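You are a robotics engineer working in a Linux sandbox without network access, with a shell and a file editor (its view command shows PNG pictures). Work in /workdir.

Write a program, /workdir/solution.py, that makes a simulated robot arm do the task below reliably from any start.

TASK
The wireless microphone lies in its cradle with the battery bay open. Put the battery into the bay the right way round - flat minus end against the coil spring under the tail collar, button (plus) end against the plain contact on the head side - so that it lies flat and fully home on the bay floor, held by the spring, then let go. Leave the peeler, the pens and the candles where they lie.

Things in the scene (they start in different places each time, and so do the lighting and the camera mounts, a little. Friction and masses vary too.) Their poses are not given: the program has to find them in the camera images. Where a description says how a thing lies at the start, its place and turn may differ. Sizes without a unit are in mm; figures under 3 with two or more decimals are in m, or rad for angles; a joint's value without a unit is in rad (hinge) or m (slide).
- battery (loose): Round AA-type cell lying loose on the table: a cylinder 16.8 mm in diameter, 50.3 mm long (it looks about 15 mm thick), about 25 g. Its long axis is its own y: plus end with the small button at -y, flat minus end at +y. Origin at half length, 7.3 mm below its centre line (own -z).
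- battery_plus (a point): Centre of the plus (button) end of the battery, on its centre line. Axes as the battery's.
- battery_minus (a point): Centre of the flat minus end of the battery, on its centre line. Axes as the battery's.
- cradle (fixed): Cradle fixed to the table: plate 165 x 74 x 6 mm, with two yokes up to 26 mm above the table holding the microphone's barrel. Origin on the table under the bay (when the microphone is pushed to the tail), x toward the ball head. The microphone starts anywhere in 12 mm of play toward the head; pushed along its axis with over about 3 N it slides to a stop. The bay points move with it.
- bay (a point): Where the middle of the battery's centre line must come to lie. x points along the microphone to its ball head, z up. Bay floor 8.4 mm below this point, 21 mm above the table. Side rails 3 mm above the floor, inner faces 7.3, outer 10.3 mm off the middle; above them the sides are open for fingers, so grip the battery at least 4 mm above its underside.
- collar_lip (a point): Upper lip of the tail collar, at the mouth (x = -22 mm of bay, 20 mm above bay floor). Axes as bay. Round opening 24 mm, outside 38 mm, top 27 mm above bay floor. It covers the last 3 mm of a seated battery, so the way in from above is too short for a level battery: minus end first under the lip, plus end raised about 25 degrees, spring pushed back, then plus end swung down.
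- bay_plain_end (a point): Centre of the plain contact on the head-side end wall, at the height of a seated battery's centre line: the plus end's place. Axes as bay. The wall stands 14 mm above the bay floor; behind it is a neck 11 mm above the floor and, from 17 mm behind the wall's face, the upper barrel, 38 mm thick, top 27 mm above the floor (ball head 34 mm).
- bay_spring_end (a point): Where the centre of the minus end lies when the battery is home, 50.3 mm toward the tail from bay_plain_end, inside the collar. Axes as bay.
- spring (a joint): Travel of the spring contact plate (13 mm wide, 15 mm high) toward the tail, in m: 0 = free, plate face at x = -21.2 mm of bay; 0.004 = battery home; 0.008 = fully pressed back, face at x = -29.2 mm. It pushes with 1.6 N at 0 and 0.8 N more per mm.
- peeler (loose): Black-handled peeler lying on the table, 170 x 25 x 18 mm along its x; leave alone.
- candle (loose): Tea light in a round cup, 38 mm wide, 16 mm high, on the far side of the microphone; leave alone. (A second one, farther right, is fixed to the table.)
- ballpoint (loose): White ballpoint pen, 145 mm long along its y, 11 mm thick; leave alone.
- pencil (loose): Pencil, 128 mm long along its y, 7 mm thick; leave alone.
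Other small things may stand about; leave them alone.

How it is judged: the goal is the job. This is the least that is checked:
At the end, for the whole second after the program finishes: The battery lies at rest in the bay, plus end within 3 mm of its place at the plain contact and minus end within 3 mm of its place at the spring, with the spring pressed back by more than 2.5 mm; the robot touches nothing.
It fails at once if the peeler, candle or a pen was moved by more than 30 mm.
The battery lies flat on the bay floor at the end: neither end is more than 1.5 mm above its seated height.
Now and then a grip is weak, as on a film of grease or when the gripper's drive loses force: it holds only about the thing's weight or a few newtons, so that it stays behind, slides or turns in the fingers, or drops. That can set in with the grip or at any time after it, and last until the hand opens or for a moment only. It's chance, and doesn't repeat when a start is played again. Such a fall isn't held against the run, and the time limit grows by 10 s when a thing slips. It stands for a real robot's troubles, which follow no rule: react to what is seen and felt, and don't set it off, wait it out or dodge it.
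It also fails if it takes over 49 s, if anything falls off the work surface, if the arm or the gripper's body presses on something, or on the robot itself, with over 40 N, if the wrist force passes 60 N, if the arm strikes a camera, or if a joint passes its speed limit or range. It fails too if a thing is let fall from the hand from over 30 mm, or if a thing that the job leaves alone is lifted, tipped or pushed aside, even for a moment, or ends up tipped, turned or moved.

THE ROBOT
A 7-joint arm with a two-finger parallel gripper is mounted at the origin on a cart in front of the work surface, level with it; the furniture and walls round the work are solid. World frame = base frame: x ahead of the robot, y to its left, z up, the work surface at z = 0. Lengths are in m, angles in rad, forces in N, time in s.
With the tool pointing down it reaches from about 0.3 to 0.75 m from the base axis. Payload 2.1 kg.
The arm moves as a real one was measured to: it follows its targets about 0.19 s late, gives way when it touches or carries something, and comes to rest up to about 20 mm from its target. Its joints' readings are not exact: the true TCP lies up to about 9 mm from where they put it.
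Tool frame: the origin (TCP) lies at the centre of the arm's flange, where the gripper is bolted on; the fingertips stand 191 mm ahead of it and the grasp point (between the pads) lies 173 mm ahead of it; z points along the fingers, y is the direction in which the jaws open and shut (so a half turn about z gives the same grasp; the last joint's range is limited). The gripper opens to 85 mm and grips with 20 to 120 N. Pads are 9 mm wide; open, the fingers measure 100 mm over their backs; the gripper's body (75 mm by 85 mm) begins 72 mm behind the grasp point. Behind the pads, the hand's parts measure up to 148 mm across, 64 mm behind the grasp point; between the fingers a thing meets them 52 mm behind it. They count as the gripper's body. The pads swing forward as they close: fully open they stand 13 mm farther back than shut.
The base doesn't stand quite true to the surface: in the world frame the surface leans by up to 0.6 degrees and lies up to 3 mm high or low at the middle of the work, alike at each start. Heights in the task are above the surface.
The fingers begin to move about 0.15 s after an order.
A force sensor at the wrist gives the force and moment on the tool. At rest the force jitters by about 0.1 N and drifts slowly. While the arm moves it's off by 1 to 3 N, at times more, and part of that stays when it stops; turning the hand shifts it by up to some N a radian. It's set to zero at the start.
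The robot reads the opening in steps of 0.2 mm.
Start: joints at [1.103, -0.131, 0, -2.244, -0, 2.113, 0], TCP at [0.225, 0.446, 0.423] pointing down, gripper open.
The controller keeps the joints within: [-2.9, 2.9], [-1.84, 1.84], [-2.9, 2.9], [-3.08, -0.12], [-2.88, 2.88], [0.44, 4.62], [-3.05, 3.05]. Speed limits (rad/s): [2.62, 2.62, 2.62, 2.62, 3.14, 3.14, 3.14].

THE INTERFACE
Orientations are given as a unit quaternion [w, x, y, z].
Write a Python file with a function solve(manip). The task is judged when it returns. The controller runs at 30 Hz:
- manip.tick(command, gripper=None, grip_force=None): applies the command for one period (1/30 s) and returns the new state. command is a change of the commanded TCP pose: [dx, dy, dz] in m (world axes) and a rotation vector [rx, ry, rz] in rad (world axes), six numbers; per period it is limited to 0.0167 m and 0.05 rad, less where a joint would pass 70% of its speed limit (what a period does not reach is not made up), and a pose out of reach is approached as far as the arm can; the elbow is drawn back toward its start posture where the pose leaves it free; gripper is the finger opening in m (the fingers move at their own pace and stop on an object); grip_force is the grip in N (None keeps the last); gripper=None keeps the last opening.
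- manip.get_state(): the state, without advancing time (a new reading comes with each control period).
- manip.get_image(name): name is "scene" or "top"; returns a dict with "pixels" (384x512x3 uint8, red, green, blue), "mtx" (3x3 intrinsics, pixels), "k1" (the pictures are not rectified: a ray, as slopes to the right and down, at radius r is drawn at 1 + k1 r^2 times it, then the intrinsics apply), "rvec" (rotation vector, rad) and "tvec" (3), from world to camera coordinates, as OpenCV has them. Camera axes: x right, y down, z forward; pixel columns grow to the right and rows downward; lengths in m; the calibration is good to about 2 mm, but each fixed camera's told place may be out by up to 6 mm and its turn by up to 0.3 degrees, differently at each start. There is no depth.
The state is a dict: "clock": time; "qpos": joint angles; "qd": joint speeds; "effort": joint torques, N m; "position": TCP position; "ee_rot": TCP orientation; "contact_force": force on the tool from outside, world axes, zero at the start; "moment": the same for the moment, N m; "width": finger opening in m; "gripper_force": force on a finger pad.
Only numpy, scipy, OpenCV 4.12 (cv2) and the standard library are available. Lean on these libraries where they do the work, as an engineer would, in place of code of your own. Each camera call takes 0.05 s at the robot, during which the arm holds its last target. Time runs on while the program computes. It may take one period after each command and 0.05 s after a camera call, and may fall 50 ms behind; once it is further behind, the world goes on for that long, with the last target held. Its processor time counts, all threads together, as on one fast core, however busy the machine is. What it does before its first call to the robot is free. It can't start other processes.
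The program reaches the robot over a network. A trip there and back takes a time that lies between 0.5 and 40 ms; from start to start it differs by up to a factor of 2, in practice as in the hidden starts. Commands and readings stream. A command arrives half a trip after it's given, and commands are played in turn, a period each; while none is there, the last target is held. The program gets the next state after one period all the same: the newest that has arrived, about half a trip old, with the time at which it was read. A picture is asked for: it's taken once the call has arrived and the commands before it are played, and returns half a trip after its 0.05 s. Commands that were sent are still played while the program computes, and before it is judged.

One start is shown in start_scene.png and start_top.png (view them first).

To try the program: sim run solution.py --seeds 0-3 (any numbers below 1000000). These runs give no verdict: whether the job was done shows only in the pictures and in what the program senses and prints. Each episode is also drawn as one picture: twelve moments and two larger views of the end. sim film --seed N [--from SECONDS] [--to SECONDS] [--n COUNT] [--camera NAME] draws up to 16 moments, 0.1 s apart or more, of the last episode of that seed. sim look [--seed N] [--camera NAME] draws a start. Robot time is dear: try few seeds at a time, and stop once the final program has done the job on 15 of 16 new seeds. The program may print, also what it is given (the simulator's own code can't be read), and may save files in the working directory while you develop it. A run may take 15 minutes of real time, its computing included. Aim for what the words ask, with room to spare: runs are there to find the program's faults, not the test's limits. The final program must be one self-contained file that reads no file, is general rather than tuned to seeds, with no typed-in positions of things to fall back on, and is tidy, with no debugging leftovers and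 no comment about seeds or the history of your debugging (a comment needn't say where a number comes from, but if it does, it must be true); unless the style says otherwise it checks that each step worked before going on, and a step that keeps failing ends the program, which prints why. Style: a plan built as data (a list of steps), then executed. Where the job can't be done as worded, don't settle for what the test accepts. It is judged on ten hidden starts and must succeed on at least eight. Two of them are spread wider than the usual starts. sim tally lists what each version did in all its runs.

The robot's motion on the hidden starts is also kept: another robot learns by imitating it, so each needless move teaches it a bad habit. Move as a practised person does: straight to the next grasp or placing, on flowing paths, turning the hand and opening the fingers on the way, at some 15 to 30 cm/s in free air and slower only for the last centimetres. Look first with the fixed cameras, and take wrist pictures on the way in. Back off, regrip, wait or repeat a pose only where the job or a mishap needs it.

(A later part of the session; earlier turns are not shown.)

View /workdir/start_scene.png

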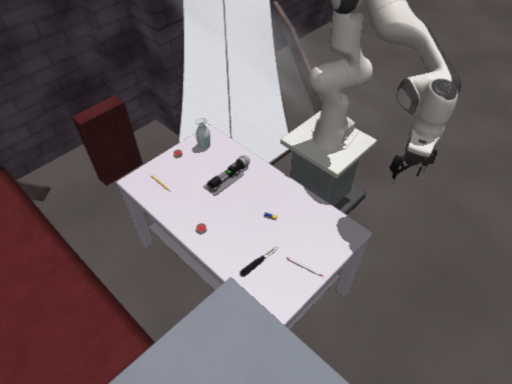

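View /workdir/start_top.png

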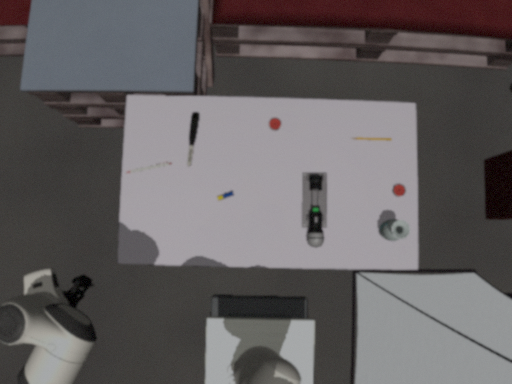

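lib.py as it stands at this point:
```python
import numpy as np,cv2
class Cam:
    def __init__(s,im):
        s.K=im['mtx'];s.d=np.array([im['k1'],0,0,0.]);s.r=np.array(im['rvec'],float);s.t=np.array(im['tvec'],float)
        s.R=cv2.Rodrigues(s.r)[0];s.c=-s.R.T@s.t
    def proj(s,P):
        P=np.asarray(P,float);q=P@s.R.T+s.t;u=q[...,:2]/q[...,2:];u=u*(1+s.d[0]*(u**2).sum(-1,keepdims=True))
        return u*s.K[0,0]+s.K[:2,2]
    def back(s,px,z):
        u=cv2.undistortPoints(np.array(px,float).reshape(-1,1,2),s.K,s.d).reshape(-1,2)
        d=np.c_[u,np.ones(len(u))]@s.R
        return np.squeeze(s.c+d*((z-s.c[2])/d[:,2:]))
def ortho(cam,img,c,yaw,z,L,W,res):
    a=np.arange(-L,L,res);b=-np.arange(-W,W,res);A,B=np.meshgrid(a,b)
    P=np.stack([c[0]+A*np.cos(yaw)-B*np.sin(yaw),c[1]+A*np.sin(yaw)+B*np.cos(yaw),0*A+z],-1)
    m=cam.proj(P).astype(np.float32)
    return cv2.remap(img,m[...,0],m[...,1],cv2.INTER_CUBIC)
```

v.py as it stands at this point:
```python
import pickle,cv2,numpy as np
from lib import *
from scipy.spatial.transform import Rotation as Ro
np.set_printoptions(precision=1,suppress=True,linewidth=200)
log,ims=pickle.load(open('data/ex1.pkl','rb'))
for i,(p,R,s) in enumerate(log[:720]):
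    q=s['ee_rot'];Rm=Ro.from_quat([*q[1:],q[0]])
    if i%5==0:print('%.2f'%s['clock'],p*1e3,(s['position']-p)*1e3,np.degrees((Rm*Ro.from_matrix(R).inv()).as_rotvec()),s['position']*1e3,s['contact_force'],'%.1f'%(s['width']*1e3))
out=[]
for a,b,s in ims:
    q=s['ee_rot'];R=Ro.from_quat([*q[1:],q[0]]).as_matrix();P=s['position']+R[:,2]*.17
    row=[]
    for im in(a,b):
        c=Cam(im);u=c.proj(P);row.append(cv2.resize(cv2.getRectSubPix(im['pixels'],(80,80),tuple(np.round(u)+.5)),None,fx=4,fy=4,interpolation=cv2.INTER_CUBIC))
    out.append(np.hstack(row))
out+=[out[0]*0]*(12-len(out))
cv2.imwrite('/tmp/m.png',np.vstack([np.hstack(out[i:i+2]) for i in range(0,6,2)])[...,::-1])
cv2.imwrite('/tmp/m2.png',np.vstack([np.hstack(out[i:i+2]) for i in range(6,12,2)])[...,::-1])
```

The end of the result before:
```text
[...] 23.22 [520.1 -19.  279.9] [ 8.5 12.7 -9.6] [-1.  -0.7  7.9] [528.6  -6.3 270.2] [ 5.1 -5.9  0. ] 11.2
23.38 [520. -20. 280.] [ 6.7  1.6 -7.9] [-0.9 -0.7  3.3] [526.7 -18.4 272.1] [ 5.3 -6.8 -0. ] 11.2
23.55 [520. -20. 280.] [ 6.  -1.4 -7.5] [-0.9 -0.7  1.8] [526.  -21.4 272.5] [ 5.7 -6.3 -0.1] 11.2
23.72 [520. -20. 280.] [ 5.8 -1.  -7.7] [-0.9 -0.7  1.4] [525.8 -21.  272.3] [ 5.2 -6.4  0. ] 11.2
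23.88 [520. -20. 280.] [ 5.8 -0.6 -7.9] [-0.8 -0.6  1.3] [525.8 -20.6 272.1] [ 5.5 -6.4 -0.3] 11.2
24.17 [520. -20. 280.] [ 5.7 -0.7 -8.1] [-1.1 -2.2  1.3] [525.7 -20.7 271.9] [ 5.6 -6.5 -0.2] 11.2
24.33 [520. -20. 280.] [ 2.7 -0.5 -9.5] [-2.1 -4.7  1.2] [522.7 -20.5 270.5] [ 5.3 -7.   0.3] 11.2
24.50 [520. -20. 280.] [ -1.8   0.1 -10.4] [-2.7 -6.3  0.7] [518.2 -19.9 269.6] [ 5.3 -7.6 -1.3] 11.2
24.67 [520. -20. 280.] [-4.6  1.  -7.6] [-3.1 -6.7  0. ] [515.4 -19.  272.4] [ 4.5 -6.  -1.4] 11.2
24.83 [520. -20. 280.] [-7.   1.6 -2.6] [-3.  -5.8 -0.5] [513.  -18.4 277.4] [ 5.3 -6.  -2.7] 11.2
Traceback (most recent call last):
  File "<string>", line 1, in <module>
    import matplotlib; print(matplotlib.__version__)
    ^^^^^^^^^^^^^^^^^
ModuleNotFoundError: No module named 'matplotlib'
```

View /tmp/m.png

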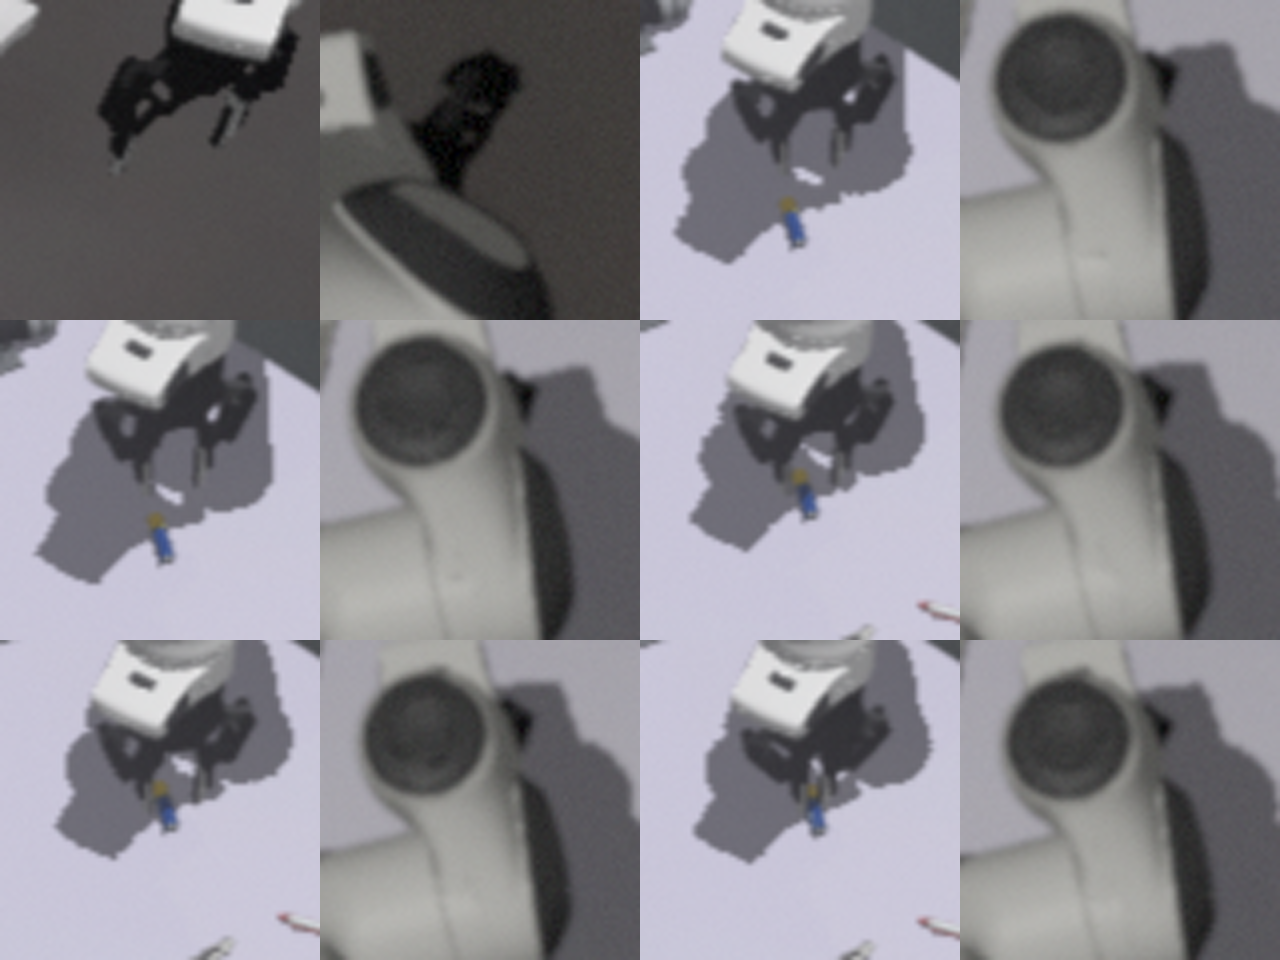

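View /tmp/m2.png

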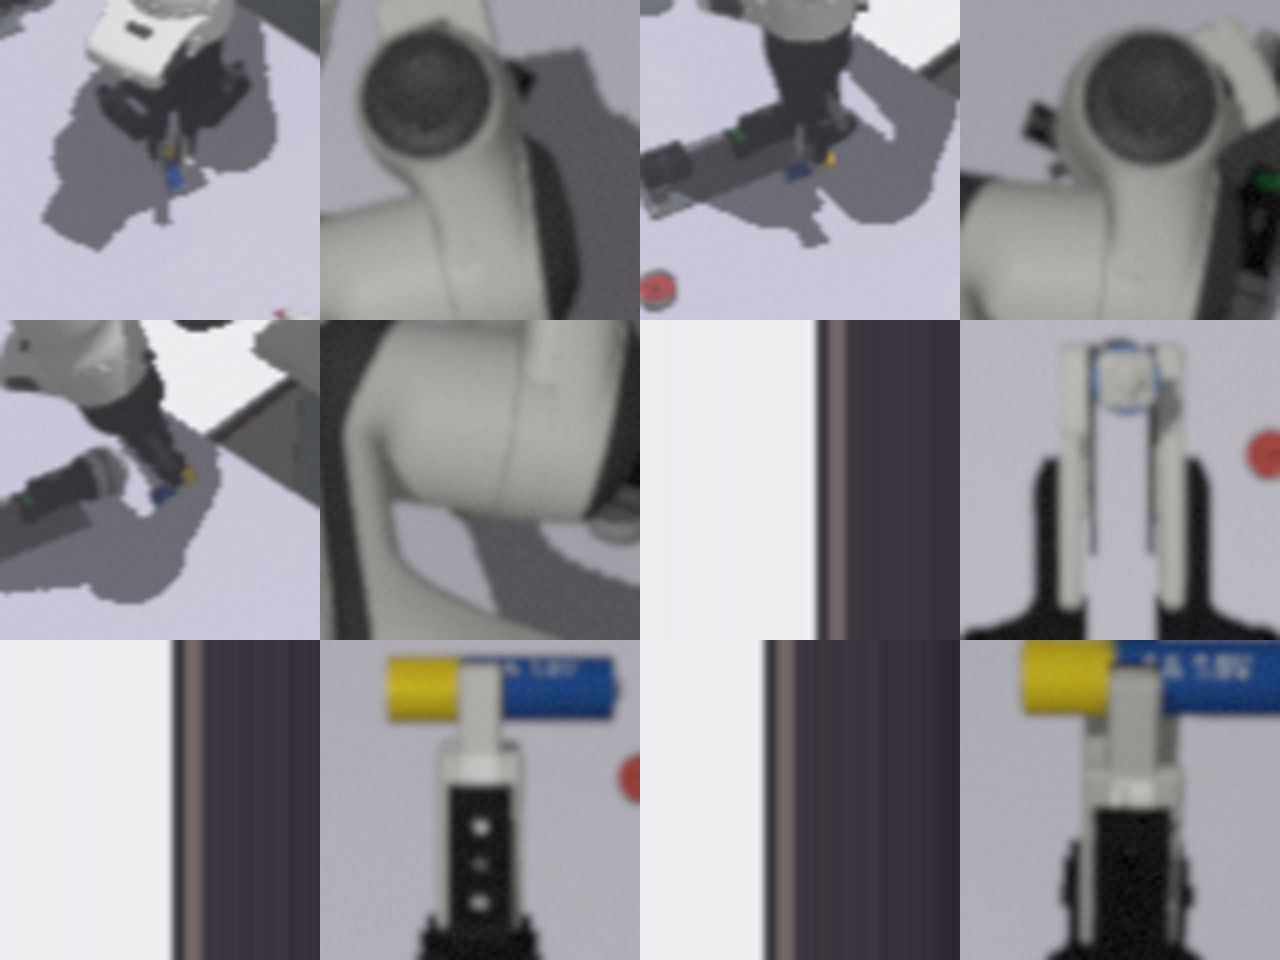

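```bash
cd /workdir; cat > v.py <<'E'
import pickle,cv2,numpy as np
from lib import *
from scipy.spatial.transform import Rotation as Ro
np.set_printoptions(precision=4,suppress=True,linewidth=200)
log,ims=pickle.load(open('data/ex1.pkl','rb'))
out=[]
for k,(a,b,s) in enumerate(ims[9:11]):
    q=s['ee_rot'];R=Ro.from_quat([*q[1:],q[0]]).as_matrix();c=Cam(b);print(s['position'],R,s['width'])
    # plane through tool axis, 0.15mm/px
    A,B=np.meshgrid(np.arange(-.048,.048,.00015),np.arange(.21,.08,-.00015))
    P=s['position']+A[...,None]*R[:,1-k]+B[...,None]*R[:,2]
    m=c.proj(P).astype(np.float32);o=cv2.remap(b['pixels'],m[...,0],m[...,1],cv2.INTER_CUBIC)
    for z in np.arange(.2,.08,-.01):cv2.line(o,(0,int((.21-z)/.00015)),(20,int((.21-z)/.00015)),(255,0,0))
    out.append(o)
cv2.imwrite('/tmp/m.png',np.hstack(out)[...,::-1])
f=cv2.imread('pics/film_2_0.png');cv2.imwrite('/tmp/m2.png',cv2.resize(f[825:965,255:405],None,fx=7,fy=7,interpolation=cv2.INTER_CUBIC))
E
python3 v.py
```

View /tmp/m.png

View /tmp/m2.png

```text
[0.3281 0.0478 0.9237] [[-0.3008  0.007   0.9537]
 [ 0.0059 -0.9999  0.0092]
 [ 0.9537  0.0084  0.3008]] 0.011174000000000002
[0.3295 0.0515 0.9255] [[-0.0012  0.3132  0.9497]
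 [-0.9999 -0.0165  0.0042]
 [ 0.0169 -0.9495  0.3132]] 0.011174000000000002
```

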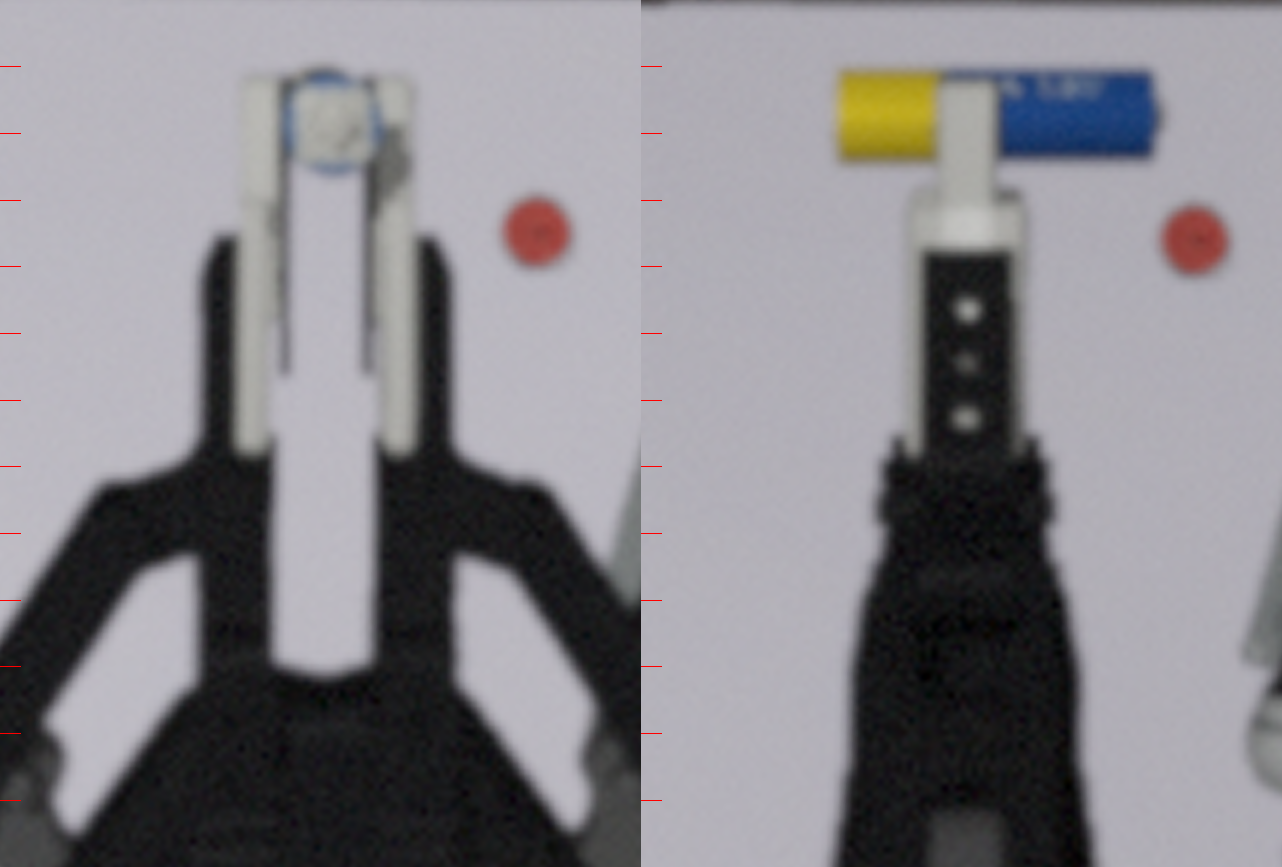

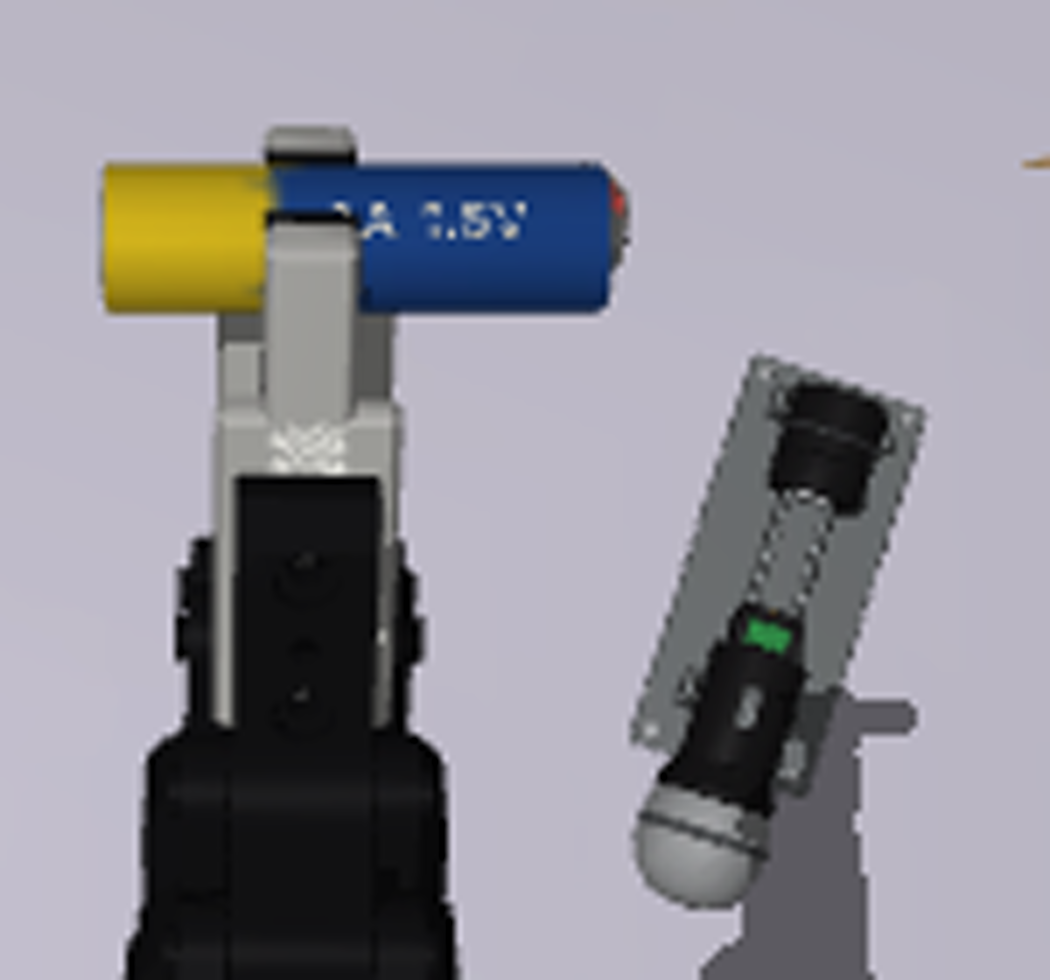

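```bash
cd /workdir; cat >> lib.py <<'E'
from scipy.spatial.transform import Rotation as Ro
DH=[(0,.333,0),(0,0,-np.pi/2),(0,.316,np.pi/2),(.0825,0,np.pi/2),(-.0825,.384,-np.pi/2),(0,0,np.pi/2),(.088,.107,np.pi/2)]
def fk(q):
    T=np.eye(4);Z=[];O=[];Ts=[]
    for (a,d,al),t in zip(DH,q):
        c,s,ca,sa=np.cos(t),np.sin(t),np.cos(al),np.sin(al)
        T=T@np.array([[c,-s,0,a],[s*ca,c*ca,-sa,-d*sa],[s*sa,c*sa,ca,d*ca],[0,0,0,1]]);Z.append(T[:3,2]);O.append(T[:3,3]);Ts.append(T)
    Z=np.array(Z);O=np.array(O)
    return T,np.vstack([np.cross(Z,T[:3,3]-O).T,Z.T]),Ts
def Rq(q): return Ro.from_quat([q[1],q[2],q[3],q[0]]).as_matrix()
E
cat > v.py <<'E'
import pickle
from lib import *
np.set_printoptions(precision=1,suppress=True,linewidth=200)
log,ims=pickle.load(open('data/ex1.pkl','rb'))
s=log[300][2];T,J,_=fk(s['qpos']);print((T[:3,3]-s['position'])*1e3,np.degrees(Ro.from_matrix(T[:3,:3].T@Rq(s['ee_rot'])).as_rotvec()))
q0=np.array([1.103,-.131,0,-2.244,0,2.113,0]);qc=log[0][2]['qpos'].copy()
QC=[]
for i,(p,R,s) in enumerate(log):
    for k in range(4):
        T,J,_=fk(qc);e=np.r_[p-T[:3,3],Ro.from_matrix(R@T[:3,:3].T).as_rotvec()];Ji=np.linalg.pinv(J)
        qc=qc+Ji@e+(k==0)*.05*(np.eye(7)-Ji@J)@(q0-qc)
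    QC.append(qc)
    if i%8==0 and i<800:print('%.2f'%s['clock'],(qc-s['qpos'])*1e3,s['qd']*1e3,s['effort'],'%.1f'%(s['qpos'][2]*1e3))
E
python3 v.py; python3 -c "import mujoco"
```

```text
[-0. -0.  0.] [0. 0. 0.]
0.15 [-0.3 -0.1 -0.3 -0.5 -0.   0.4 -0.5] [-0.3 -0.5  0.1  1.2  0.1 -0.6 -0.4] [  0.1 -26.8  -0.1  23.5   0.7   2.5  -0. ] 0.0
0.42 [-22.6  -8.6 -22.3 -32.   -4.6  26.  -40.4] [ -0.5  -0.3 -81.4 -43.7  -0.2   0.5  -0.2] [ -1.8 -26.8  -1.4  22.9   0.4   2.8  -0.4] -4.9
0.68 [-56.2 -11.5 -42.1 -58.6 -16.1  59.  -93.8] [-175.2    0.3 -218.6 -192.7    0.4  184.8 -317.8] [ -2.5 -26.9  -1.2  22.7  -0.2   3.   -0.6] -48.0
0.95 [ -61.2   19.4  -60.3  -39.7  -20.6   70.9 -114.9] [-298.8   33.5 -295.6 -213.9  -31.5  268.4 -492.1] [ -1.5 -25.6   0.1  22.6  -0.3   3.   -0.6] -117.5
1.22 [ -53.7   70.   -71.3    7.8   -1.8   68.6 -131.4] [-355.9  225.5 -299.6  -55.4    1.7  296.2 -582.6] [ -1.1 -25.7   0.6  22.1  -0.1   3.   -0.6] -197.6
1.48 [ -44.3  111.8  -62.    68.1   52.1   41.8 -145.7] [-386.9  350.4 -212.4   57.6   66.   281.2 -585.5] [ -0.6 -27.8   0.7  23.6   1.3   3.1  -0.6] -267.3
1.75 [ -38.9  120.   -36.4   99.8   67.8   14.3 -125.4] [-387.6  437.6  -55.5  292.3  205.   118.7 -524.7] [ -0.4 -30.7  -0.   22.6   1.1   3.1  -0.5] -302.3
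2.02 [-23.4  78.3 -12.9  76.5  49.2   1.7 -77.7] [-266.4  346.    -1.   281.4  111.9   28.5 -292.7] [ -0.3 -34.6   0.1  22.2   1.1   3.1  -0.5] -305.0
2.28 [  0.9  21.3  -0.2  29.3  30.    0.7 -35.7] [-125.5   97.2   94.8   93.3    0.6   -0.7  -17.5] [  0.  -36.8   0.3  22.1   1.    3.1  -0.5] -294.6
2.55 [  8.9  13.7 -12.5  20.3  23.3   1.1 -30.9] [-76.7  -0.1  95.6  10.6   0.3   0.3   0.6] [ -1.6 -36.5  -0.9  22.    0.6   3.   -0.3] -267.1
2.82 [ 21.9  13.  -26.2  18.8  19.    1.4 -27.9] [-86.5  -0.2  80.3   3.1   0.1  -0.3  -0.7] [ -1.2 -36.9  -0.4  22.1   0.2   3.   -0.3] -243.9
3.08 [ 37.4  12.5 -41.   17.8  16.4   1.6 -26.1] [-74.1  -0.   75.4   3.4   0.5   0.4  -0.3] [ -1.2 -37.1  -0.2  22.1  -0.2   3.1  -0.3] -223.0
3.47 [ 52.7  16.  -57.6  23.1  12.7   3.1 -29.4] [-53.8   0.5  53.6  15.4 -19.8   1.7  -0.6] [ -1.3 -37.2  -0.1  22.2  -0.5   3.1  -0.3] -202.6
3.73 [ 65.2  19.7 -70.2  24.1  17.3   3.9 -31.6] [-62.3  -0.   57.2  19.8 -39.3   2.4   0. ] [ -1.3 -37.    0.1  22.2  -0.5   3.1  -0.2] -187.3
4.00 [ 78.2  23.  -82.4  24.3  23.7   4.3 -31.7] [-55.3   0.8  52.9   8.5 -31.1   3.6   0.9] [ -1.2 -36.9   0.2  22.2  -0.5   3.1  -0.2] -172.7
4.27 [ 89.9  24.6 -93.7  24.5  28.9   4.2 -29.9] [-48.2   9.5  46.3   8.9 -22.6   4.1  -0.6] [ -1.3 -37.    0.3  22.2  -0.5   3.1  -0.1] -159.2
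4.53 [ 100.7   23.6 -104.1   23.7   32.8    3.5  -26.4] [-43.    7.9  42.    7.9 -16.5   3.   -0.4] [ -1.3 -37.2   0.4  22.3  -0.5   3.1   0.1] -147.3
4.92 [ 113.7   24.1 -116.9   24.7   37.6    2.4  -23.3] [-18.5   0.2  16.7   2.1  -5.1   0.1   0.6] [ -1.2 -37.3   0.5  22.3  -0.5   3.1   0.2] -133.5
5.18 [ 117.5   28.6 -121.8   31.1   41.    -1.   -25.3] [-37.4  16.3  32.7  26.3 -11.    0.1  -0.3] [ -1.3 -37.3   0.5  22.3  -0.5   3.    0.2] -126.7
5.45 [ 124.    29.  -128.5   32.4   44.8   -4.5  -27.1] [-37.6  24.7  32.1  32.9  -9.9  -0.8   0.1] [ -1.2 -37.6   0.6  22.3  -0.5   2.9   0.3] -118.0
5.72 [ 129.7   28.8 -134.5   33.2   48.5   -8.   -28.8] [-35.   22.7  28.6  33.6  -9.6   0.4  -0.3] [ -1.3 -37.9   0.7  22.3  -0.5   2.8   0.3] -109.8
5.98 [ 135.5   25.7 -139.8   29.3   50.9   -9.8  -29.3] [-31.   22.1  26.1  30.4  -9.2   0.6  -0.3] [ -1.2 -38.1   0.8  22.3  -0.5   2.7   0.3] -102.4
6.25 [ 141.4   22.6 -145.2   25.7   52.8   -9.7  -28.9] [-23.7   1.9  23.8   2.6  -9.1  -0.4  -0.5] [ -1.3 -38.3   0.8  22.4  -0.5   2.7   0.3] -95.6
6.52 [ 148.8   16.  -151.3   15.7   53.3   -6.1  -26.5] [-18.9  -0.1  22.2   0.5  -9.6  -0.3   0.9] [ -1.2 -38.4   0.9  22.   -0.5   2.7   0.4] -89.4
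6.78 [ 155.8    9.7 -157.7    6.    53.9   -2.6  -24.2] [-15.5   0.2  21.   -0.4  -7.   -0.6  -0.2] [ -1.3 -38.5   0.9  21.4  -0.5   2.7   0.5] -83.8
7.05 [ 162.9    3.3 -164.1   -3.8   54.7    0.8  -22.2] [-14.2  -0.2  18.4  -0.   -7.1  -0.3   2.7] [ -1.3 -38.7   1.   20.8  -0.5   2.7   0.5] -78.8
7.32 [ 169.3   -1.4 -170.4  -10.6   56.2    3.4  -23.1] [-11.3   0.4  16.6  -8.2  -8.8   0.2  10.4] [ -1.3 -39.    1.   20.4  -0.5   2.7   0.5] -74.2
7.58 [ 173.7   -1.3 -175.7   -8.8   58.7    3.4  -25.5] [-13.6  -0.6  12.6  -0.9  -5.6   0.1   3.8] [ -1.3 -39.1   1.   20.5  -0.5   2.7   0.5] -70.1
7.85 [ 179.8    0.  -178.9   -6.7   60.5    2.6  -23.6] [-8.5 -0.6 16.6  0.3 -6.7 -0.5 12.4] [ -1.1 -39.1   1.2  20.6  -0.5   2.8   0.5] -66.6
8.12 [ 183.6    1.9 -182.4   -3.7   62.4    1.5  -24.4] [-0.3 -0.6 18.2 -0.3 -7.9  0.1 23.8] [ -1.2 -39.1   1.1  20.8  -0.5   2.8   0.5] -61.8
8.38 [ 186.4    3.8 -185.5   -0.7   64.1    0.4  -25.6] [-0.3  0.1 15.7 -0.1 -5.4 -0.4 20.1] [ -1.2 -39.    1.2  21.   -0.5   2.8   0.5] -57.2
8.65 [ 189.1    5.7 -188.1    2.2   65.5   -0.7  -26.3] [ 0.5 -0.1 15.7  0.1 -5.7  0.  19.7] [ -1.1 -39.    1.2  21.2  -0.5   2.8   0.5] -53.0
8.92 [ 188.9    5.7 -191.1    2.3   66.7   -0.7  -30.1] [-0.8  0.   4.8 -1.4 -3.5 -0.3  6.1] [ -1.2 -39.    1.2  21.2  -0.5   2.8   0.5] -49.7
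9.18 [ 187.3    4.7 -191.9    0.8   67.2   -0.1  -33. ] [-1.8 -0.7 -0.  -0.2 -1.6  0.2 -0.1] [ -1.4 -39.    1.2  21.2  -0.5   2.8   0.5] -49.5
9.45 [ 187.6    2.8 -193.6   -2.3   68.3    1.   -37.6] [-17.2  -0.1   0.5   0.8  -4.5   0.8   0.6] [ -1.3 -39.1   1.2  21.   -0.5   2.8   0.4] -49.4
9.72 [ 189.7    1.  -195.4   -5.2   69.7    2.1  -42.4] [-16.4   0.7   1.5   0.5  -3.4   0.3   0.8] [ -1.2 -39.1   1.3  20.8  -0.5   2.8   0.3] -49.3
9.98 [ 191.6   -0.8 -197.6   -8.1   71.     3.1  -47.2] [-16.4   0.4   2.3   0.1  -3.3  -0.7   0.1] [ -1.3 -39.1   1.3  20.6  -0.5   2.8   0.2] -48.9
10.25 [ 195.4   -1.3 -198.7   -8.8   72.1    3.3  -48.4] [-12.5  -0.1   3.2   0.8  -2.7   0.4  -0.4] [ -1.1 -39.2   1.4  20.6  -0.5   2.8   0.2] -48.5
10.52 [ 197.5   -2.6 -200.6   -8.6   72.2    1.9  -48.1] [-3.2  0.   5.6  0.1 -1.   0.2  0.3] [ -1.3 -39.2   1.3  20.6  -0.5   2.8   0.2] -47.1
10.78 [ 199.9   -7.4 -203.7   -7.7   70.9   -3.8  -47. ] [-4.5 -0.3  4.4  0.5 -2.2 -0.1  0.8] [ -1.3 -39.9   1.3  21.   -0.5   2.7   0.2] -45.8
11.05 [ 203.1  -12.4 -207.    -6.7   69.9   -9.6  -46.1] [-3.3  0.   4.7  0.1 -2.5 -0.2 -0.1] [ -1.3 -40.6   1.3  21.4  -0.5   2.7   0.2] -44.7
11.32 [ 206.4  -15.9 -210.6   -5.7   69.   -15.5  -45.3] [ -4.2 -12.8   2.7   1.   -1.6  -0.6  -0.3] [ -1.3 -40.9   1.3  21.6  -0.5   2.5   0.2] -43.7
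11.58 [ 209.4  -13.7 -213.9   -5.1   69.2  -18.5  -45.2] [ -2.5 -16.7   2.7   0.   -0.7  -0.5  -0. ] [ -1.3 -40.6   1.3  21.5  -0.5   2.3   0.2] -42.8
11.85 [ 211.6  -11.9 -216.    -5.1   70.1  -18.5  -45.6] [-3.4 -0.1  3.4 -0.2 -1.2  1.2  0.7] [ -1.3 -40.6   1.3  21.5  -0.5   2.3   0.2] -42.0
12.12 [ 212.2   -6.8 -216.4   -6.2   72.6  -12.7  -47.1] [-2.4  0.3  2.8 -0.1 -1.3 -0.4  0.3] [ -1.3 -40.    1.3  21.2  -0.5   2.3   0.2] -41.2
12.38 [ 211.8   -1.9 -215.6   -7.1   74.7   -6.9  -48.3] [-3.6  0.5  3.1  0.2 -0.4 -0.4 -0.2] [ -1.3 -39.3   1.3  20.7  -0.5   2.4   0.2] -40.4
12.65 [ 210.5    3.  -214.1   -7.4   76.4   -1.1  -49.2] [-2.7 -0.4  2.8 -7.3 -1.3 -0.3 -0.3] [ -1.3 -38.7   1.4  20.5  -0.5   2.5   0.2] -39.8
12.92 [ 209.     6.6 -212.4   -5.1   77.5    3.3  -49.8] [ -2.7  -0.    2.5 -11.4  -1.9   0.    0.2] [ -1.3 -38.3   1.4  20.5  -0.5   2.7   0.3] -39.1
13.18 [ 208.2    6.5 -211.4   -3.5   77.2    3.3  -49.3] [-1.9 -0.4  1.7 -0.5 -0.7  0.3 -0.4] [ -1.3 -38.3   1.4  20.5  -0.5   2.7   0.2] -38.8
13.45 [ 204.8   22.7 -207.3   -5.7   83.3   21.7  -53.3] [-1.3  4.3  1.8 -6.6  0.2  0.2 -0. ] [ -1.3 -37.6   1.4  20.2  -0.5   2.9   0.3] -38.3
13.72 [ 190.4   55.6 -189.8   -3.5   99.9   56.   -64.1] [ -1.7 150.1   1.2 -37.4  -0.3 186.7   0.6] [ -1.3 -37.1   1.4  19.7  -0.5   3.1   0.3] -37.9
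13.98 [ 170.8   41.6 -168.2    2.6  106.4   39.4  -68.1] [  0.5 213.6   1.7   0.7   0.1 197.9  -0.2] [ -1.3 -39.8   1.3  19.8  -0.5   3.2   0.3] -37.2
14.25 [ 159.     4.9 -155.9   -5.   101.6   15.2  -60.5] [ 0.2 45.8  2.6  0.3 -0.4 45.1  0. ] [ -1.3 -40.9   1.3  19.7  -0.4   3.2   0.3] -36.7
14.52 [ 153.6   -6.  -150.   -15.1   98.6   14.4  -52.6] [-2.5 -0.4  2.7 -0.1  0.   5.9  0.7] [ -1.3 -40.7   1.3  18.9  -0.2   3.1   0.5] -36.0
14.78 [ 152.1  -14.8 -147.6  -23.7   97.7   14.6  -47. ] [ -1.9   0.6   2.8 -12.9  -0.1  11.9  11.3] [ -1.2 -41.3   1.4  18.7  -0.1   3.1   0.5] -35.3
15.05 [ 152.4  -23.5 -147.8  -28.7   98.2   12.   -46.8] [ -0.8   0.2   3.5 -12.1   0.3  10.3  17.2] [ -1.3 -42.    1.4  18.8   0.1   3.1   0.5] -34.5
15.44 [ 150.6  -14.2 -146.   -24.5  100.4   16.8  -51.4] [ -0.6   0.    1.6 -16.5   0.6  19.6   0.8] [ -1.3 -41.5   1.4  18.6   0.1   3.1   0.5] -33.7
15.71 [ 147.5   -5.5 -142.3  -18.2  101.8   18.5  -52.4] [ -1.8   0.4   1.4 -23.2  -1.1  25.8  -0.2] [ -1.3 -40.7   1.4  18.6   0.1   3.1   0.5] -33.3
15.97 [ 143.4    3.2 -137.9  -11.7  102.5   19.9  -52.9] [ -2.3   0.5   2.3 -20.6   0.2  25.5  -0.4] [ -1.3 -39.9   1.4  18.5   0.1   3.1   0.5] -32.9
16.24 [ 138.7   11.6 -133.    -5.5  102.7   21.4  -53. ] [ -0.7   4.9   2.  -16.   -0.5  25.8  -0.5] [ -1.3 -39.1   1.4  18.4   0.1   3.1   0.5] -32.6
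16.51 [ 133.7   14.5 -127.7   -2.9  102.5   21.7  -52.9] [-1.3 33.2  1.6  0.  -0.6 33.3  0.2] [ -1.3 -39.2   1.4  18.3   0.1   3.1   0.5] -32.3
16.77 [ 128.4   14.1 -122.1   -1.9  101.9   20.8  -52.6] [-0.4 33.6  1.2  1.2  0.1 31.8 -0.4] [ -1.3 -39.5   1.4  18.3   0.    3.1   0.5] -32.0
17.04 [ 123.4   14.6 -116.8   -0.9  100.7   20.2  -52.3] [-4.1  5.5  5.3 -0.4 -8.  -5.5  8. ] [ -1.2 -38.8   1.4  17.9   0.    3.1   0.5] -31.7
17.31 [ 120.    14.4 -113.6   -0.9   97.9   20.3  -51.4] [-0.5 -0.3 -0.   0.1 -0.5 -0.9  0.8] [ -1.2 -38.6   1.4  17.8   0.    3.2   0.5] -31.7
17.57 [ 117.8   14.3 -111.5   -1.    96.2   20.4  -50.2] [-0.3 -0.9  1.   0.5  0.1 -1.   0.2] [ -1.2 -38.6   1.4  17.8   0.    3.2   0.5] -31.7
17.97 [ 116.7    8.4 -110.8   -1.4   96.2   14.1  -49.4] [-3.1 -1.   2.5  0.8  0.2 -0.4  1.4] [ -1.3 -39.1   1.5  18.    0.1   3.1   0.5] -31.4
18.23 [ 118.6    1.9 -112.7   -1.7   97.5    6.7  -49.7] [-5.8 -0.7  5.2  0.   0.7 -0.5  0.9] [ -1.2 -39.9   1.5  18.4   0.2   3.    0.5] -30.4
18.50 [ 122.    -4.4 -116.2   -1.9   99.2   -0.7  -50.2] [-6.1 -0.9  4.9 -0.5 -0.3  0.4  0.7] [ -1.2 -40.7   1.5  18.8   0.3   2.9   0.5] -29.0
18.77 [ 126.3  -10.5 -120.4   -2.   101.1   -8.1  -50.9] [-4.4 -0.5  4.5 -0.4 -0.3 -0.3  0.4] [ -1.1 -41.5   1.6  19.2   0.4   2.8   0.5] -27.8
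19.03 [ 130.8  -16.3 -125.1   -2.1  102.8  -15.6  -51.5] [-1.9 -3.   6.7 -0.   1.4 -0.2 -0.5] [ -1.2 -42.2   1.5  19.5   0.5   2.7   0.5] -26.6
19.30 [ 134.6  -17.5 -130.2   -2.1  104.7  -21.3  -52.4] [ -2.3 -17.6   1.4   0.2  -0.3   1.    1.6] [ -1.3 -42.1   1.4  19.4   0.5   2.4   0.5] -25.4
19.57 [ 137.8  -14.2 -132.8   -2.1  106.5  -21.5  -53.7] [-1.  -4.8  0.8  0.1 -5.8  6.2 -0.5] [ -1.2 -41.8   1.5  19.3   0.5   2.3   0.5] -25.2
19.83 [ 139.5  -12.4 -134.5   -2.1  107.6  -21.4  -54.5] [ 0.1 -0.5  2.1  0.2  0.3 -0.1  0.2] [ -1.3 -41.6   1.5  19.2   0.5   2.3   0.5] -25.0
20.10 [ 140.5  -12.4 -135.5   -2.   108.4  -21.5  -55. ] [-0.4  0.8  1.   0.1  0.2 -0.8  0.2] [ -1.3 -41.6   1.5  19.2   0.5   2.3   0.5] -25.0
20.49 [ 142.6  -20.5 -138.1   -2.6  106.4  -29.   -53.6] [ 0.3 -0.2  0.1 -0.6 -0.3  0.   0.1] [ -1.3 -41.8   1.5  19.2   0.5   2.3   0.5] -24.9
20.76 [ 154.7  -57.9 -152.7   -3.8   95.2  -70.3  -45.7] [ -0.2 -98.8   0.5  -0.4  -0.8 -77.8   0.1] [ -1.2 -43.5   1.5  20.3   0.5   1.8   0.5] -24.9
21.02 [ 173.4  -53.9 -173.4   -1.4   86.8  -71.6  -40. ] [  -1.2 -216.6    0.6   -0.2    0.5 -203.7    0.1] [ -1.3 -41.3   1.4  20.4   0.5   1.8   0.5] -25.0
21.29 [ 187.8  -15.6 -188.1   -0.5   90.5  -38.4  -42.6] [ -0.3 -84.3   0.2   0.1  -0.4 -74.3  -0.3] [ -1.3 -39.    1.4  20.    0.5   1.7   0.5] -24.9
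21.56 [ 196.8   -9.9 -197.    -0.4   94.7  -32.9  -45.5] [ 0.  -0.9 -1.3  0.1  0.3 -2.7 -0.5] [ -1.3 -39.7   1.4  20.4   0.5   1.8   0.5] -24.9
21.95 [ 202.7  -16.2 -212.8   -8.8   99.6  -31.8  -17.2] [-5.6  0.3 -0.3 -0.7 -1.2 -0.9 55.9] [ -1.5 -39.8   1.   20.3   0.6   1.8   0.6] -25.0
22.22 [ 219.3  -45.  -263.5  -43.4  109.9  -28.4   64.4] [-53.  -33.8 -95.9 -54.1  -0.8  -0.4 486.1] [ -2.2 -41.   -1.1  19.7   1.    1.8   0.5] -29.6
22.48 [ 238.9  -57.8 -298.5  -57.1  110.6  -28.9  122.6] [ -80.1 -147.2 -219.5 -157.2   44.5    0.4  769.1] [ -1.3 -39.9  -0.5  19.7   1.1   1.8   0.5] -75.2
22.75 [ 262.2  -46.9 -322.   -45.6  103.9  -35.   137. ] [-112.7 -155.5 -221.2 -151.9   22.8   -6.   889.9] [ -0.8 -37.9  -0.4  19.7   1.1   1.7   0.4] -134.9
23.02 [ 290.   -29.5 -335.6  -27.8  101.8  -38.5   99.1] [-134.2 -107.1 -155.8  -86.8    3.4  -28.   770.9] [ -0.5 -36.4  -0.3  19.8   1.1   1.7   0.4] -185.7
23.28 [ 322.7  -14.  -336.3  -15.8  102.7  -35.9   11.4] [-115.   -49.6  -36.8  -32.7    0.2  -20.5  416.1] [ -0.2 -35.6  -0.1  19.8   1.    1.6   0.4] -212.1
23.55 [ 340.8   -7.4 -337.4  -11.4  103.5  -34.   -42.6] [-4.4 -2.3  0.1 -4.1 -0.2 -0.5 65.6] [ -1.  -35.5   0.6  19.8   1.    1.6   0.5] -213.3
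23.82 [ 350.3   -7.2 -348.2  -10.8  103.9  -34.   -51.4] [-53.1  -0.   58.2   0.2  -0.3  -0.5  12.4] [ -1.4 -35.6   0.4  19.8   0.8   1.7   0.5] -203.9
24.20 [ 364.4   -2.5 -364.2    6.4  114.6  -85.4  -61.6] [-46.2  -5.4  46.9   0.1   0.  -89.4  -0.5] [ -1.3 -35.8   0.6  20.3   0.9   1.5   0.5] -186.5
24.47 [ 365.1   24.8 -374.7   60.6  135.8 -177.7  -87. ] [ -76.7   -4.1   75.9  115.1   97.8 -570.8    1.1] [ -1.3 -35.8   0.7  22.3   1.2   1.5  -0. ] -168.8
24.73 [ 364.9   60.  -385.8   84.5  136.9 -183.8 -110. ] [ -86.     0.3   70.   208.8  101.8 -733.9    0.2] [ -1.3 -33.8   0.8  21.9   1.2   1.1  -0.5] -149.0
25.00 [ 373.2   69.7 -395.5   66.3  126.1 -108.6 -110.8] [ -76.1   77.6   55.   174.4   57.5 -422.7  -36. ] [ -1.2 -33.6   0.9  21.7   1.3   0.7  -0.5] -132.4
25.27 [ 386.4   50.9 -406.2   39.9  119.8  -60.7 -106. ] [-45.6  40.7  47.8  33.5   0.  -28.1  -0. ] [ -1.2 -35.    1.   21.9   1.3   0.5  -0.5] -118.9
25.53 [ 395.6   46.6 -416.    36.7  119.3  -58.3 -105.6] [-39.2  -0.5  39.5   3.1  -0.9  -3.8  -0.6] [ -1.3 -35.    1.   22.    1.2   0.5  -0.5] -107.2
25.92 [ 411.4   24.3 -429.    22.3  108.3  -40.9 -100.1] [-23.2   0.4  23.9   5.8   0.4   0.5  -0.8] [ -1.3 -35.7   1.1  22.1   1.1   0.7  -0.5] -96.4
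26.18 [ 439.6  -60.3 -448.6  -33.2   59.9   24.1  -73.4] [-17.9 -98.2  25.7  -1.9  -1.2  55.1 -15.6] [ -1.3 -39.2   1.1  22.2   0.5   2.1  -0.5] -89.3
26.45 [ 469.  -142.4 -466.   -91.6  -31.6   78.   -16.9] [  -5.8 -372.2   26.6 -149.8  -35.5  267.6  -20.9] [ -1.3 -37.2   1.3  20.8  -0.3   2.1  -0.5] -82.5
26.72 [ 472.2 -185.7 -457.   -99.4 -139.8   95.1   57.6] [  -3.7 -538.5   33.2 -256.3 -106.2  382.2   -8.8] [ -1.3 -33.2   1.5  22.   -0.3   2.6  -0.5] -74.4
26.98 [ 439.2 -194.8 -412.8  -80.5 -241.7   89.5  126.5] [  -8.5 -572.4   40.9 -221.1 -114.9  427.2  -23.7] [ -1.3 -28.4   1.6  23.1  -0.3   3.1  -0.5] -64.3
27.25 [ 390.2 -174.3 -354.6  -50.9 -316.7   77.4  175.2] [ -13.2 -526.6   41.  -135.1 -100.9  448.6  -50.9] [ -1.3 -23.7   1.6  24.1  -0.2   3.5  -0.5] -53.3
27.52 [ 342.4 -136.3 -301.7  -18.8 -366.4   67.7  207.8] [  -8.3 -422.6   29.6  -34.3  -75.4  458.4  -78.8] [ -1.4 -19.6   1.6  24.7  -0.2   3.8  -0.6] -43.7
```

```bash
cd /workdir; cat > idf.py <<'E'
import pickle
from lib import *
np.set_printoptions(precision=2,suppress=True,linewidth=200)
log,ims=pickle.load(open('data/ex1.pkl','rb'))
q0=np.array([1.103,-.131,0,-2.244,0,2.113,0])
t=np.array([s['clock'] for _,_,s in log]);Q=np.array([s['qpos'] for _,_,s in log]);V=np.array([s['qd'] for _,_,s in log]);E=np.array([s['effort'] for _,_,s in log])
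def Yg(q):
    T,J,Ts=fk(q);Y=np.zeros((7,7,4));g=np.array([0,0,9.81])
    for l in range(7):
        for j in range(l+1):
            z,o=Ts[j][:3,2],Ts[j][:3,3];Y[j,l,0]=np.cross(z,Ts[l][:3,3]-o)@g;Y[j,l,1:]=np.cross(z,Ts[l][:3,:3].T)@g
    return Y.reshape(7,-1)
Y=np.array([Yg(q) for q in Q]);Js=np.array([fk(q)[1] for q in Q])
def ik(gain):
    qc=q0.copy();QC=[];off=fk(q0)[0][:3,3]-log[0][0]
    for (p,R,s) in log:
        for k in range(3):
            T,J,_=fk(qc);e=np.r_[p-T[:3,3],Ro.from_matrix(R@T[:3,:3].T).as_rotvec()];Ji=np.linalg.pinv(J)
            qc=qc+Ji@e+(k==0)*gain*(np.eye(7)-Ji@J)@(q0-qc)
        QC.append(qc)
    return np.array(QC)
best=None
for gain in(0,.005,.01,.015,.02,.03):
  QC=ik(gain)
  for dl in(0,1,2,3):
    e=np.roll(QC,dl,0)-Q;sel=np.arange(10,1000)
    Je=np.einsum('nij,nj->ni',Js,e);Jv=np.einsum('nij,nj->ni',Js,V)
    cols=[Y,e[:,:,None]*np.eye(7),-V[:,:,None]*np.eye(7)]
    for x in(Je,-Jv):
        cols+=[np.einsum('nij,ni->nj',Js[:,:3],x[:,:3])[...,None],np.einsum('nij,ni->nj',Js[:,3:],x[:,3:])[...,None]]
    cols.append(np.broadcast_to(np.eye(7),(len(Q),7,7)))
    A=np.concatenate(cols,2)[sel].reshape(len(sel)*7,-1);b=E[sel].ravel()
    x=np.linalg.lstsq(A,b,rcond=1e-7)[0];r=(A@x-b).reshape(-1,7).std(0)
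    print(gain,dl,r,x[28:35],x[35:42],x[42:46])
E
python3 idf.py
```

```text
0 0 [0.37 0.72 0.32 0.56 0.39 0.4  0.34] [-0.8  19.34  0.37  7.85 -0.14  8.12 -1.47] [-2.07  4.26 -6.3  -0.8  -3.95 -0.15 -1.33] [105.55   1.85  21.7    0.89]
0 1 [0.38 0.73 0.32 0.56 0.39 0.41 0.35] [-0.72 20.06  0.25  7.47 -0.11  8.54 -1.5 ] [-2.04  3.86 -6.35 -1.07 -3.87 -0.34 -1.25] [112.7    1.74  19.9    0.76]
0 2 [0.39 0.74 0.33 0.56 0.39 0.43 0.35] [-0.64 20.17  0.13  6.96 -0.08  8.88 -1.52] [-2.01  3.18 -6.4  -1.37 -3.79 -0.56 -1.16] [117.32   1.53  17.29   0.62]
0 3 [0.4  0.76 0.34 0.57 0.39 0.43 0.35] [-0.56 19.69  0.02  6.51 -0.06  9.17 -1.53] [-1.97  2.3  -6.44 -1.66 -3.69 -0.79 -1.06] [119.04   1.3   14.02   0.48]
0.005 0 [0.3  0.54 0.28 0.46 0.41 0.32 0.31] [-0.48 24.15  0.53 18.83 -0.26 12.   -1.03] [-1.45  6.25 -5.99  3.58 -3.78  0.85 -1.01] [179.06   6.38  34.12   1.82]
0.005 1 [0.3  0.53 0.28 0.45 0.41 0.33 0.3 ] [-0.36 24.61  0.23 18.98 -0.32 12.77 -0.99] [-1.49  5.79 -6.1   3.36 -3.65  0.6  -0.89] [207.82   7.28  33.69   1.72]
0.005 2 [0.32 0.53 0.28 0.44 0.41 0.34 0.3 ] [-0.22 24.46 -0.14 18.1  -0.32 13.31 -0.95] [-1.55  5.02 -6.21  2.77 -3.51  0.25 -0.77] [232.21   7.68  31.     1.46]
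0.005 3 [0.34 0.55 0.29 0.45 0.41 0.36 0.3 ] [-0.08 23.78 -0.5  16.69 -0.28 13.74 -0.95] [-1.63  4.02 -6.29  2.01 -3.37 -0.13 -0.66] [248.01   7.6   25.89   1.1 ]
0.01 0 [0.29 0.55 0.29 0.44 0.41 0.31 0.32] [-0.25 23.43  0.84 21.8   0.18 13.06 -1.2 ] [-1.07  6.27 -6.05  4.4  -3.9   1.15 -1.06] [182.07   6.78  33.97   2.02]
0.01 1 [0.29 0.54 0.28 0.42 0.41 0.32 0.31] [-0.19 23.44  0.6  22.8   0.12 13.92 -1.2 ] [-1.13  5.76 -6.19  4.39 -3.81  0.87 -0.95] [214.33   7.78  33.92   1.94]
0.01 2 [0.3  0.54 0.29 0.41 0.41 0.34 0.3 ] [-0.1  22.72  0.27 22.63  0.1  14.51 -1.2 ] [-1.23  4.94 -6.34  3.94 -3.69  0.48 -0.84] [243.27   8.26  31.6    1.68]
0.01 3 [0.32 0.56 0.29 0.41 0.4  0.35 0.3 ] [ 0.01 21.44 -0.09 21.62  0.12 14.95 -1.21] [-1.36  3.9  -6.47  3.2  -3.57  0.05 -0.72] [263.89   8.2   26.66   1.3 ]
0.015 0 [0.28 0.57 0.29 0.44 0.42 0.3  0.34] [-0.16 23.76  0.96 22.48  0.49 14.03 -1.37] [-0.83  6.46 -6.05  4.35 -3.97  1.43 -1.11] [175.53   6.53  32.17   2.05]
0.015 1 [0.28 0.56 0.29 0.41 0.41 0.31 0.33] [-0.13 23.7   0.76 23.94  0.46 15.02 -1.41] [-0.88  5.94 -6.2   4.44 -3.91  1.14 -1.02] [207.29   7.5   32.15   1.98]
0.015 2 [0.3  0.56 0.29 0.4  0.41 0.33 0.32] [-0.06 22.7   0.49 24.28  0.45 15.67 -1.45] [-0.99  5.07 -6.36  4.11 -3.82  0.73 -0.91] [237.02   7.99  30.08   1.74]
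0.015 3 [0.32 0.58 0.3  0.39 0.4  0.35 0.32] [ 0.02 20.98  0.18 23.73  0.46 16.14 -1.48] [-1.13  3.97 -6.51  3.45 -3.72  0.25 -0.78] [260.     7.98  25.56   1.38]
0.02 0 [0.29 0.58 0.29 0.44 0.42 0.3  0.35] [-0.11 24.42  1.   22.28  0.69 14.8  -1.5 ] [-0.67  6.68 -6.01  4.05 -3.99  1.66 -1.15] [167.75   6.17  30.31   2.02]
0.02 1 [0.29 0.57 0.29 0.42 0.42 0.31 0.34] [-0.09 24.44  0.84 23.9   0.67 15.89 -1.57] [-0.72  6.17 -6.16  4.18 -3.95  1.37 -1.06] [198.     7.08  30.22   1.96]
0.02 2 [0.3  0.58 0.29 0.4  0.41 0.32 0.33] [-0.04 23.36  0.6  24.51  0.68 16.6  -1.63] [-0.82  5.27 -6.34  3.9  -3.88  0.93 -0.95] [227.16   7.54  28.31   1.73]
0.02 3 [0.32 0.6  0.3  0.39 0.41 0.34 0.33] [ 0.02 21.38  0.32 24.26  0.69 17.08 -1.68] [-0.96  4.11 -6.5   3.31 -3.79  0.42 -0.82] [251.02   7.55  24.15   1.4 ]
0.03 0 [0.3  0.6  0.29 0.46 0.43 0.29 0.36] [-0.05 25.89  1.01 21.33  0.91 15.82 -1.67] [-0.48  7.07 -5.94  3.45 -3.99  1.98 -1.19] [153.66   5.53  27.2    1.92]
0.03 1 [0.3  0.59 0.29 0.44 0.42 0.3  0.35] [-0.04 26.15  0.88 23.02  0.92 17.04 -1.78] [-0.51  6.59 -6.08  3.58 -3.97  1.68 -1.11] [180.93   6.28  26.99   1.86]
0.03 2 [0.31 0.6  0.3  0.42 0.42 0.31 0.35] [-0.01 25.12  0.69 23.85  0.94 17.83 -1.87] [-0.6   5.65 -6.25  3.35 -3.92  1.22 -1.  ] [208.27   6.67  25.29   1.66]
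0.03 3 [0.32 0.62 0.3  0.4  0.41 0.33 0.35] [ 0.03 22.92  0.46 23.93  0.96 18.33 -1.95] [-0.75  4.41 -6.42  2.85 -3.85  0.66 -0.88] [232.39   6.7   21.68   1.36]
```

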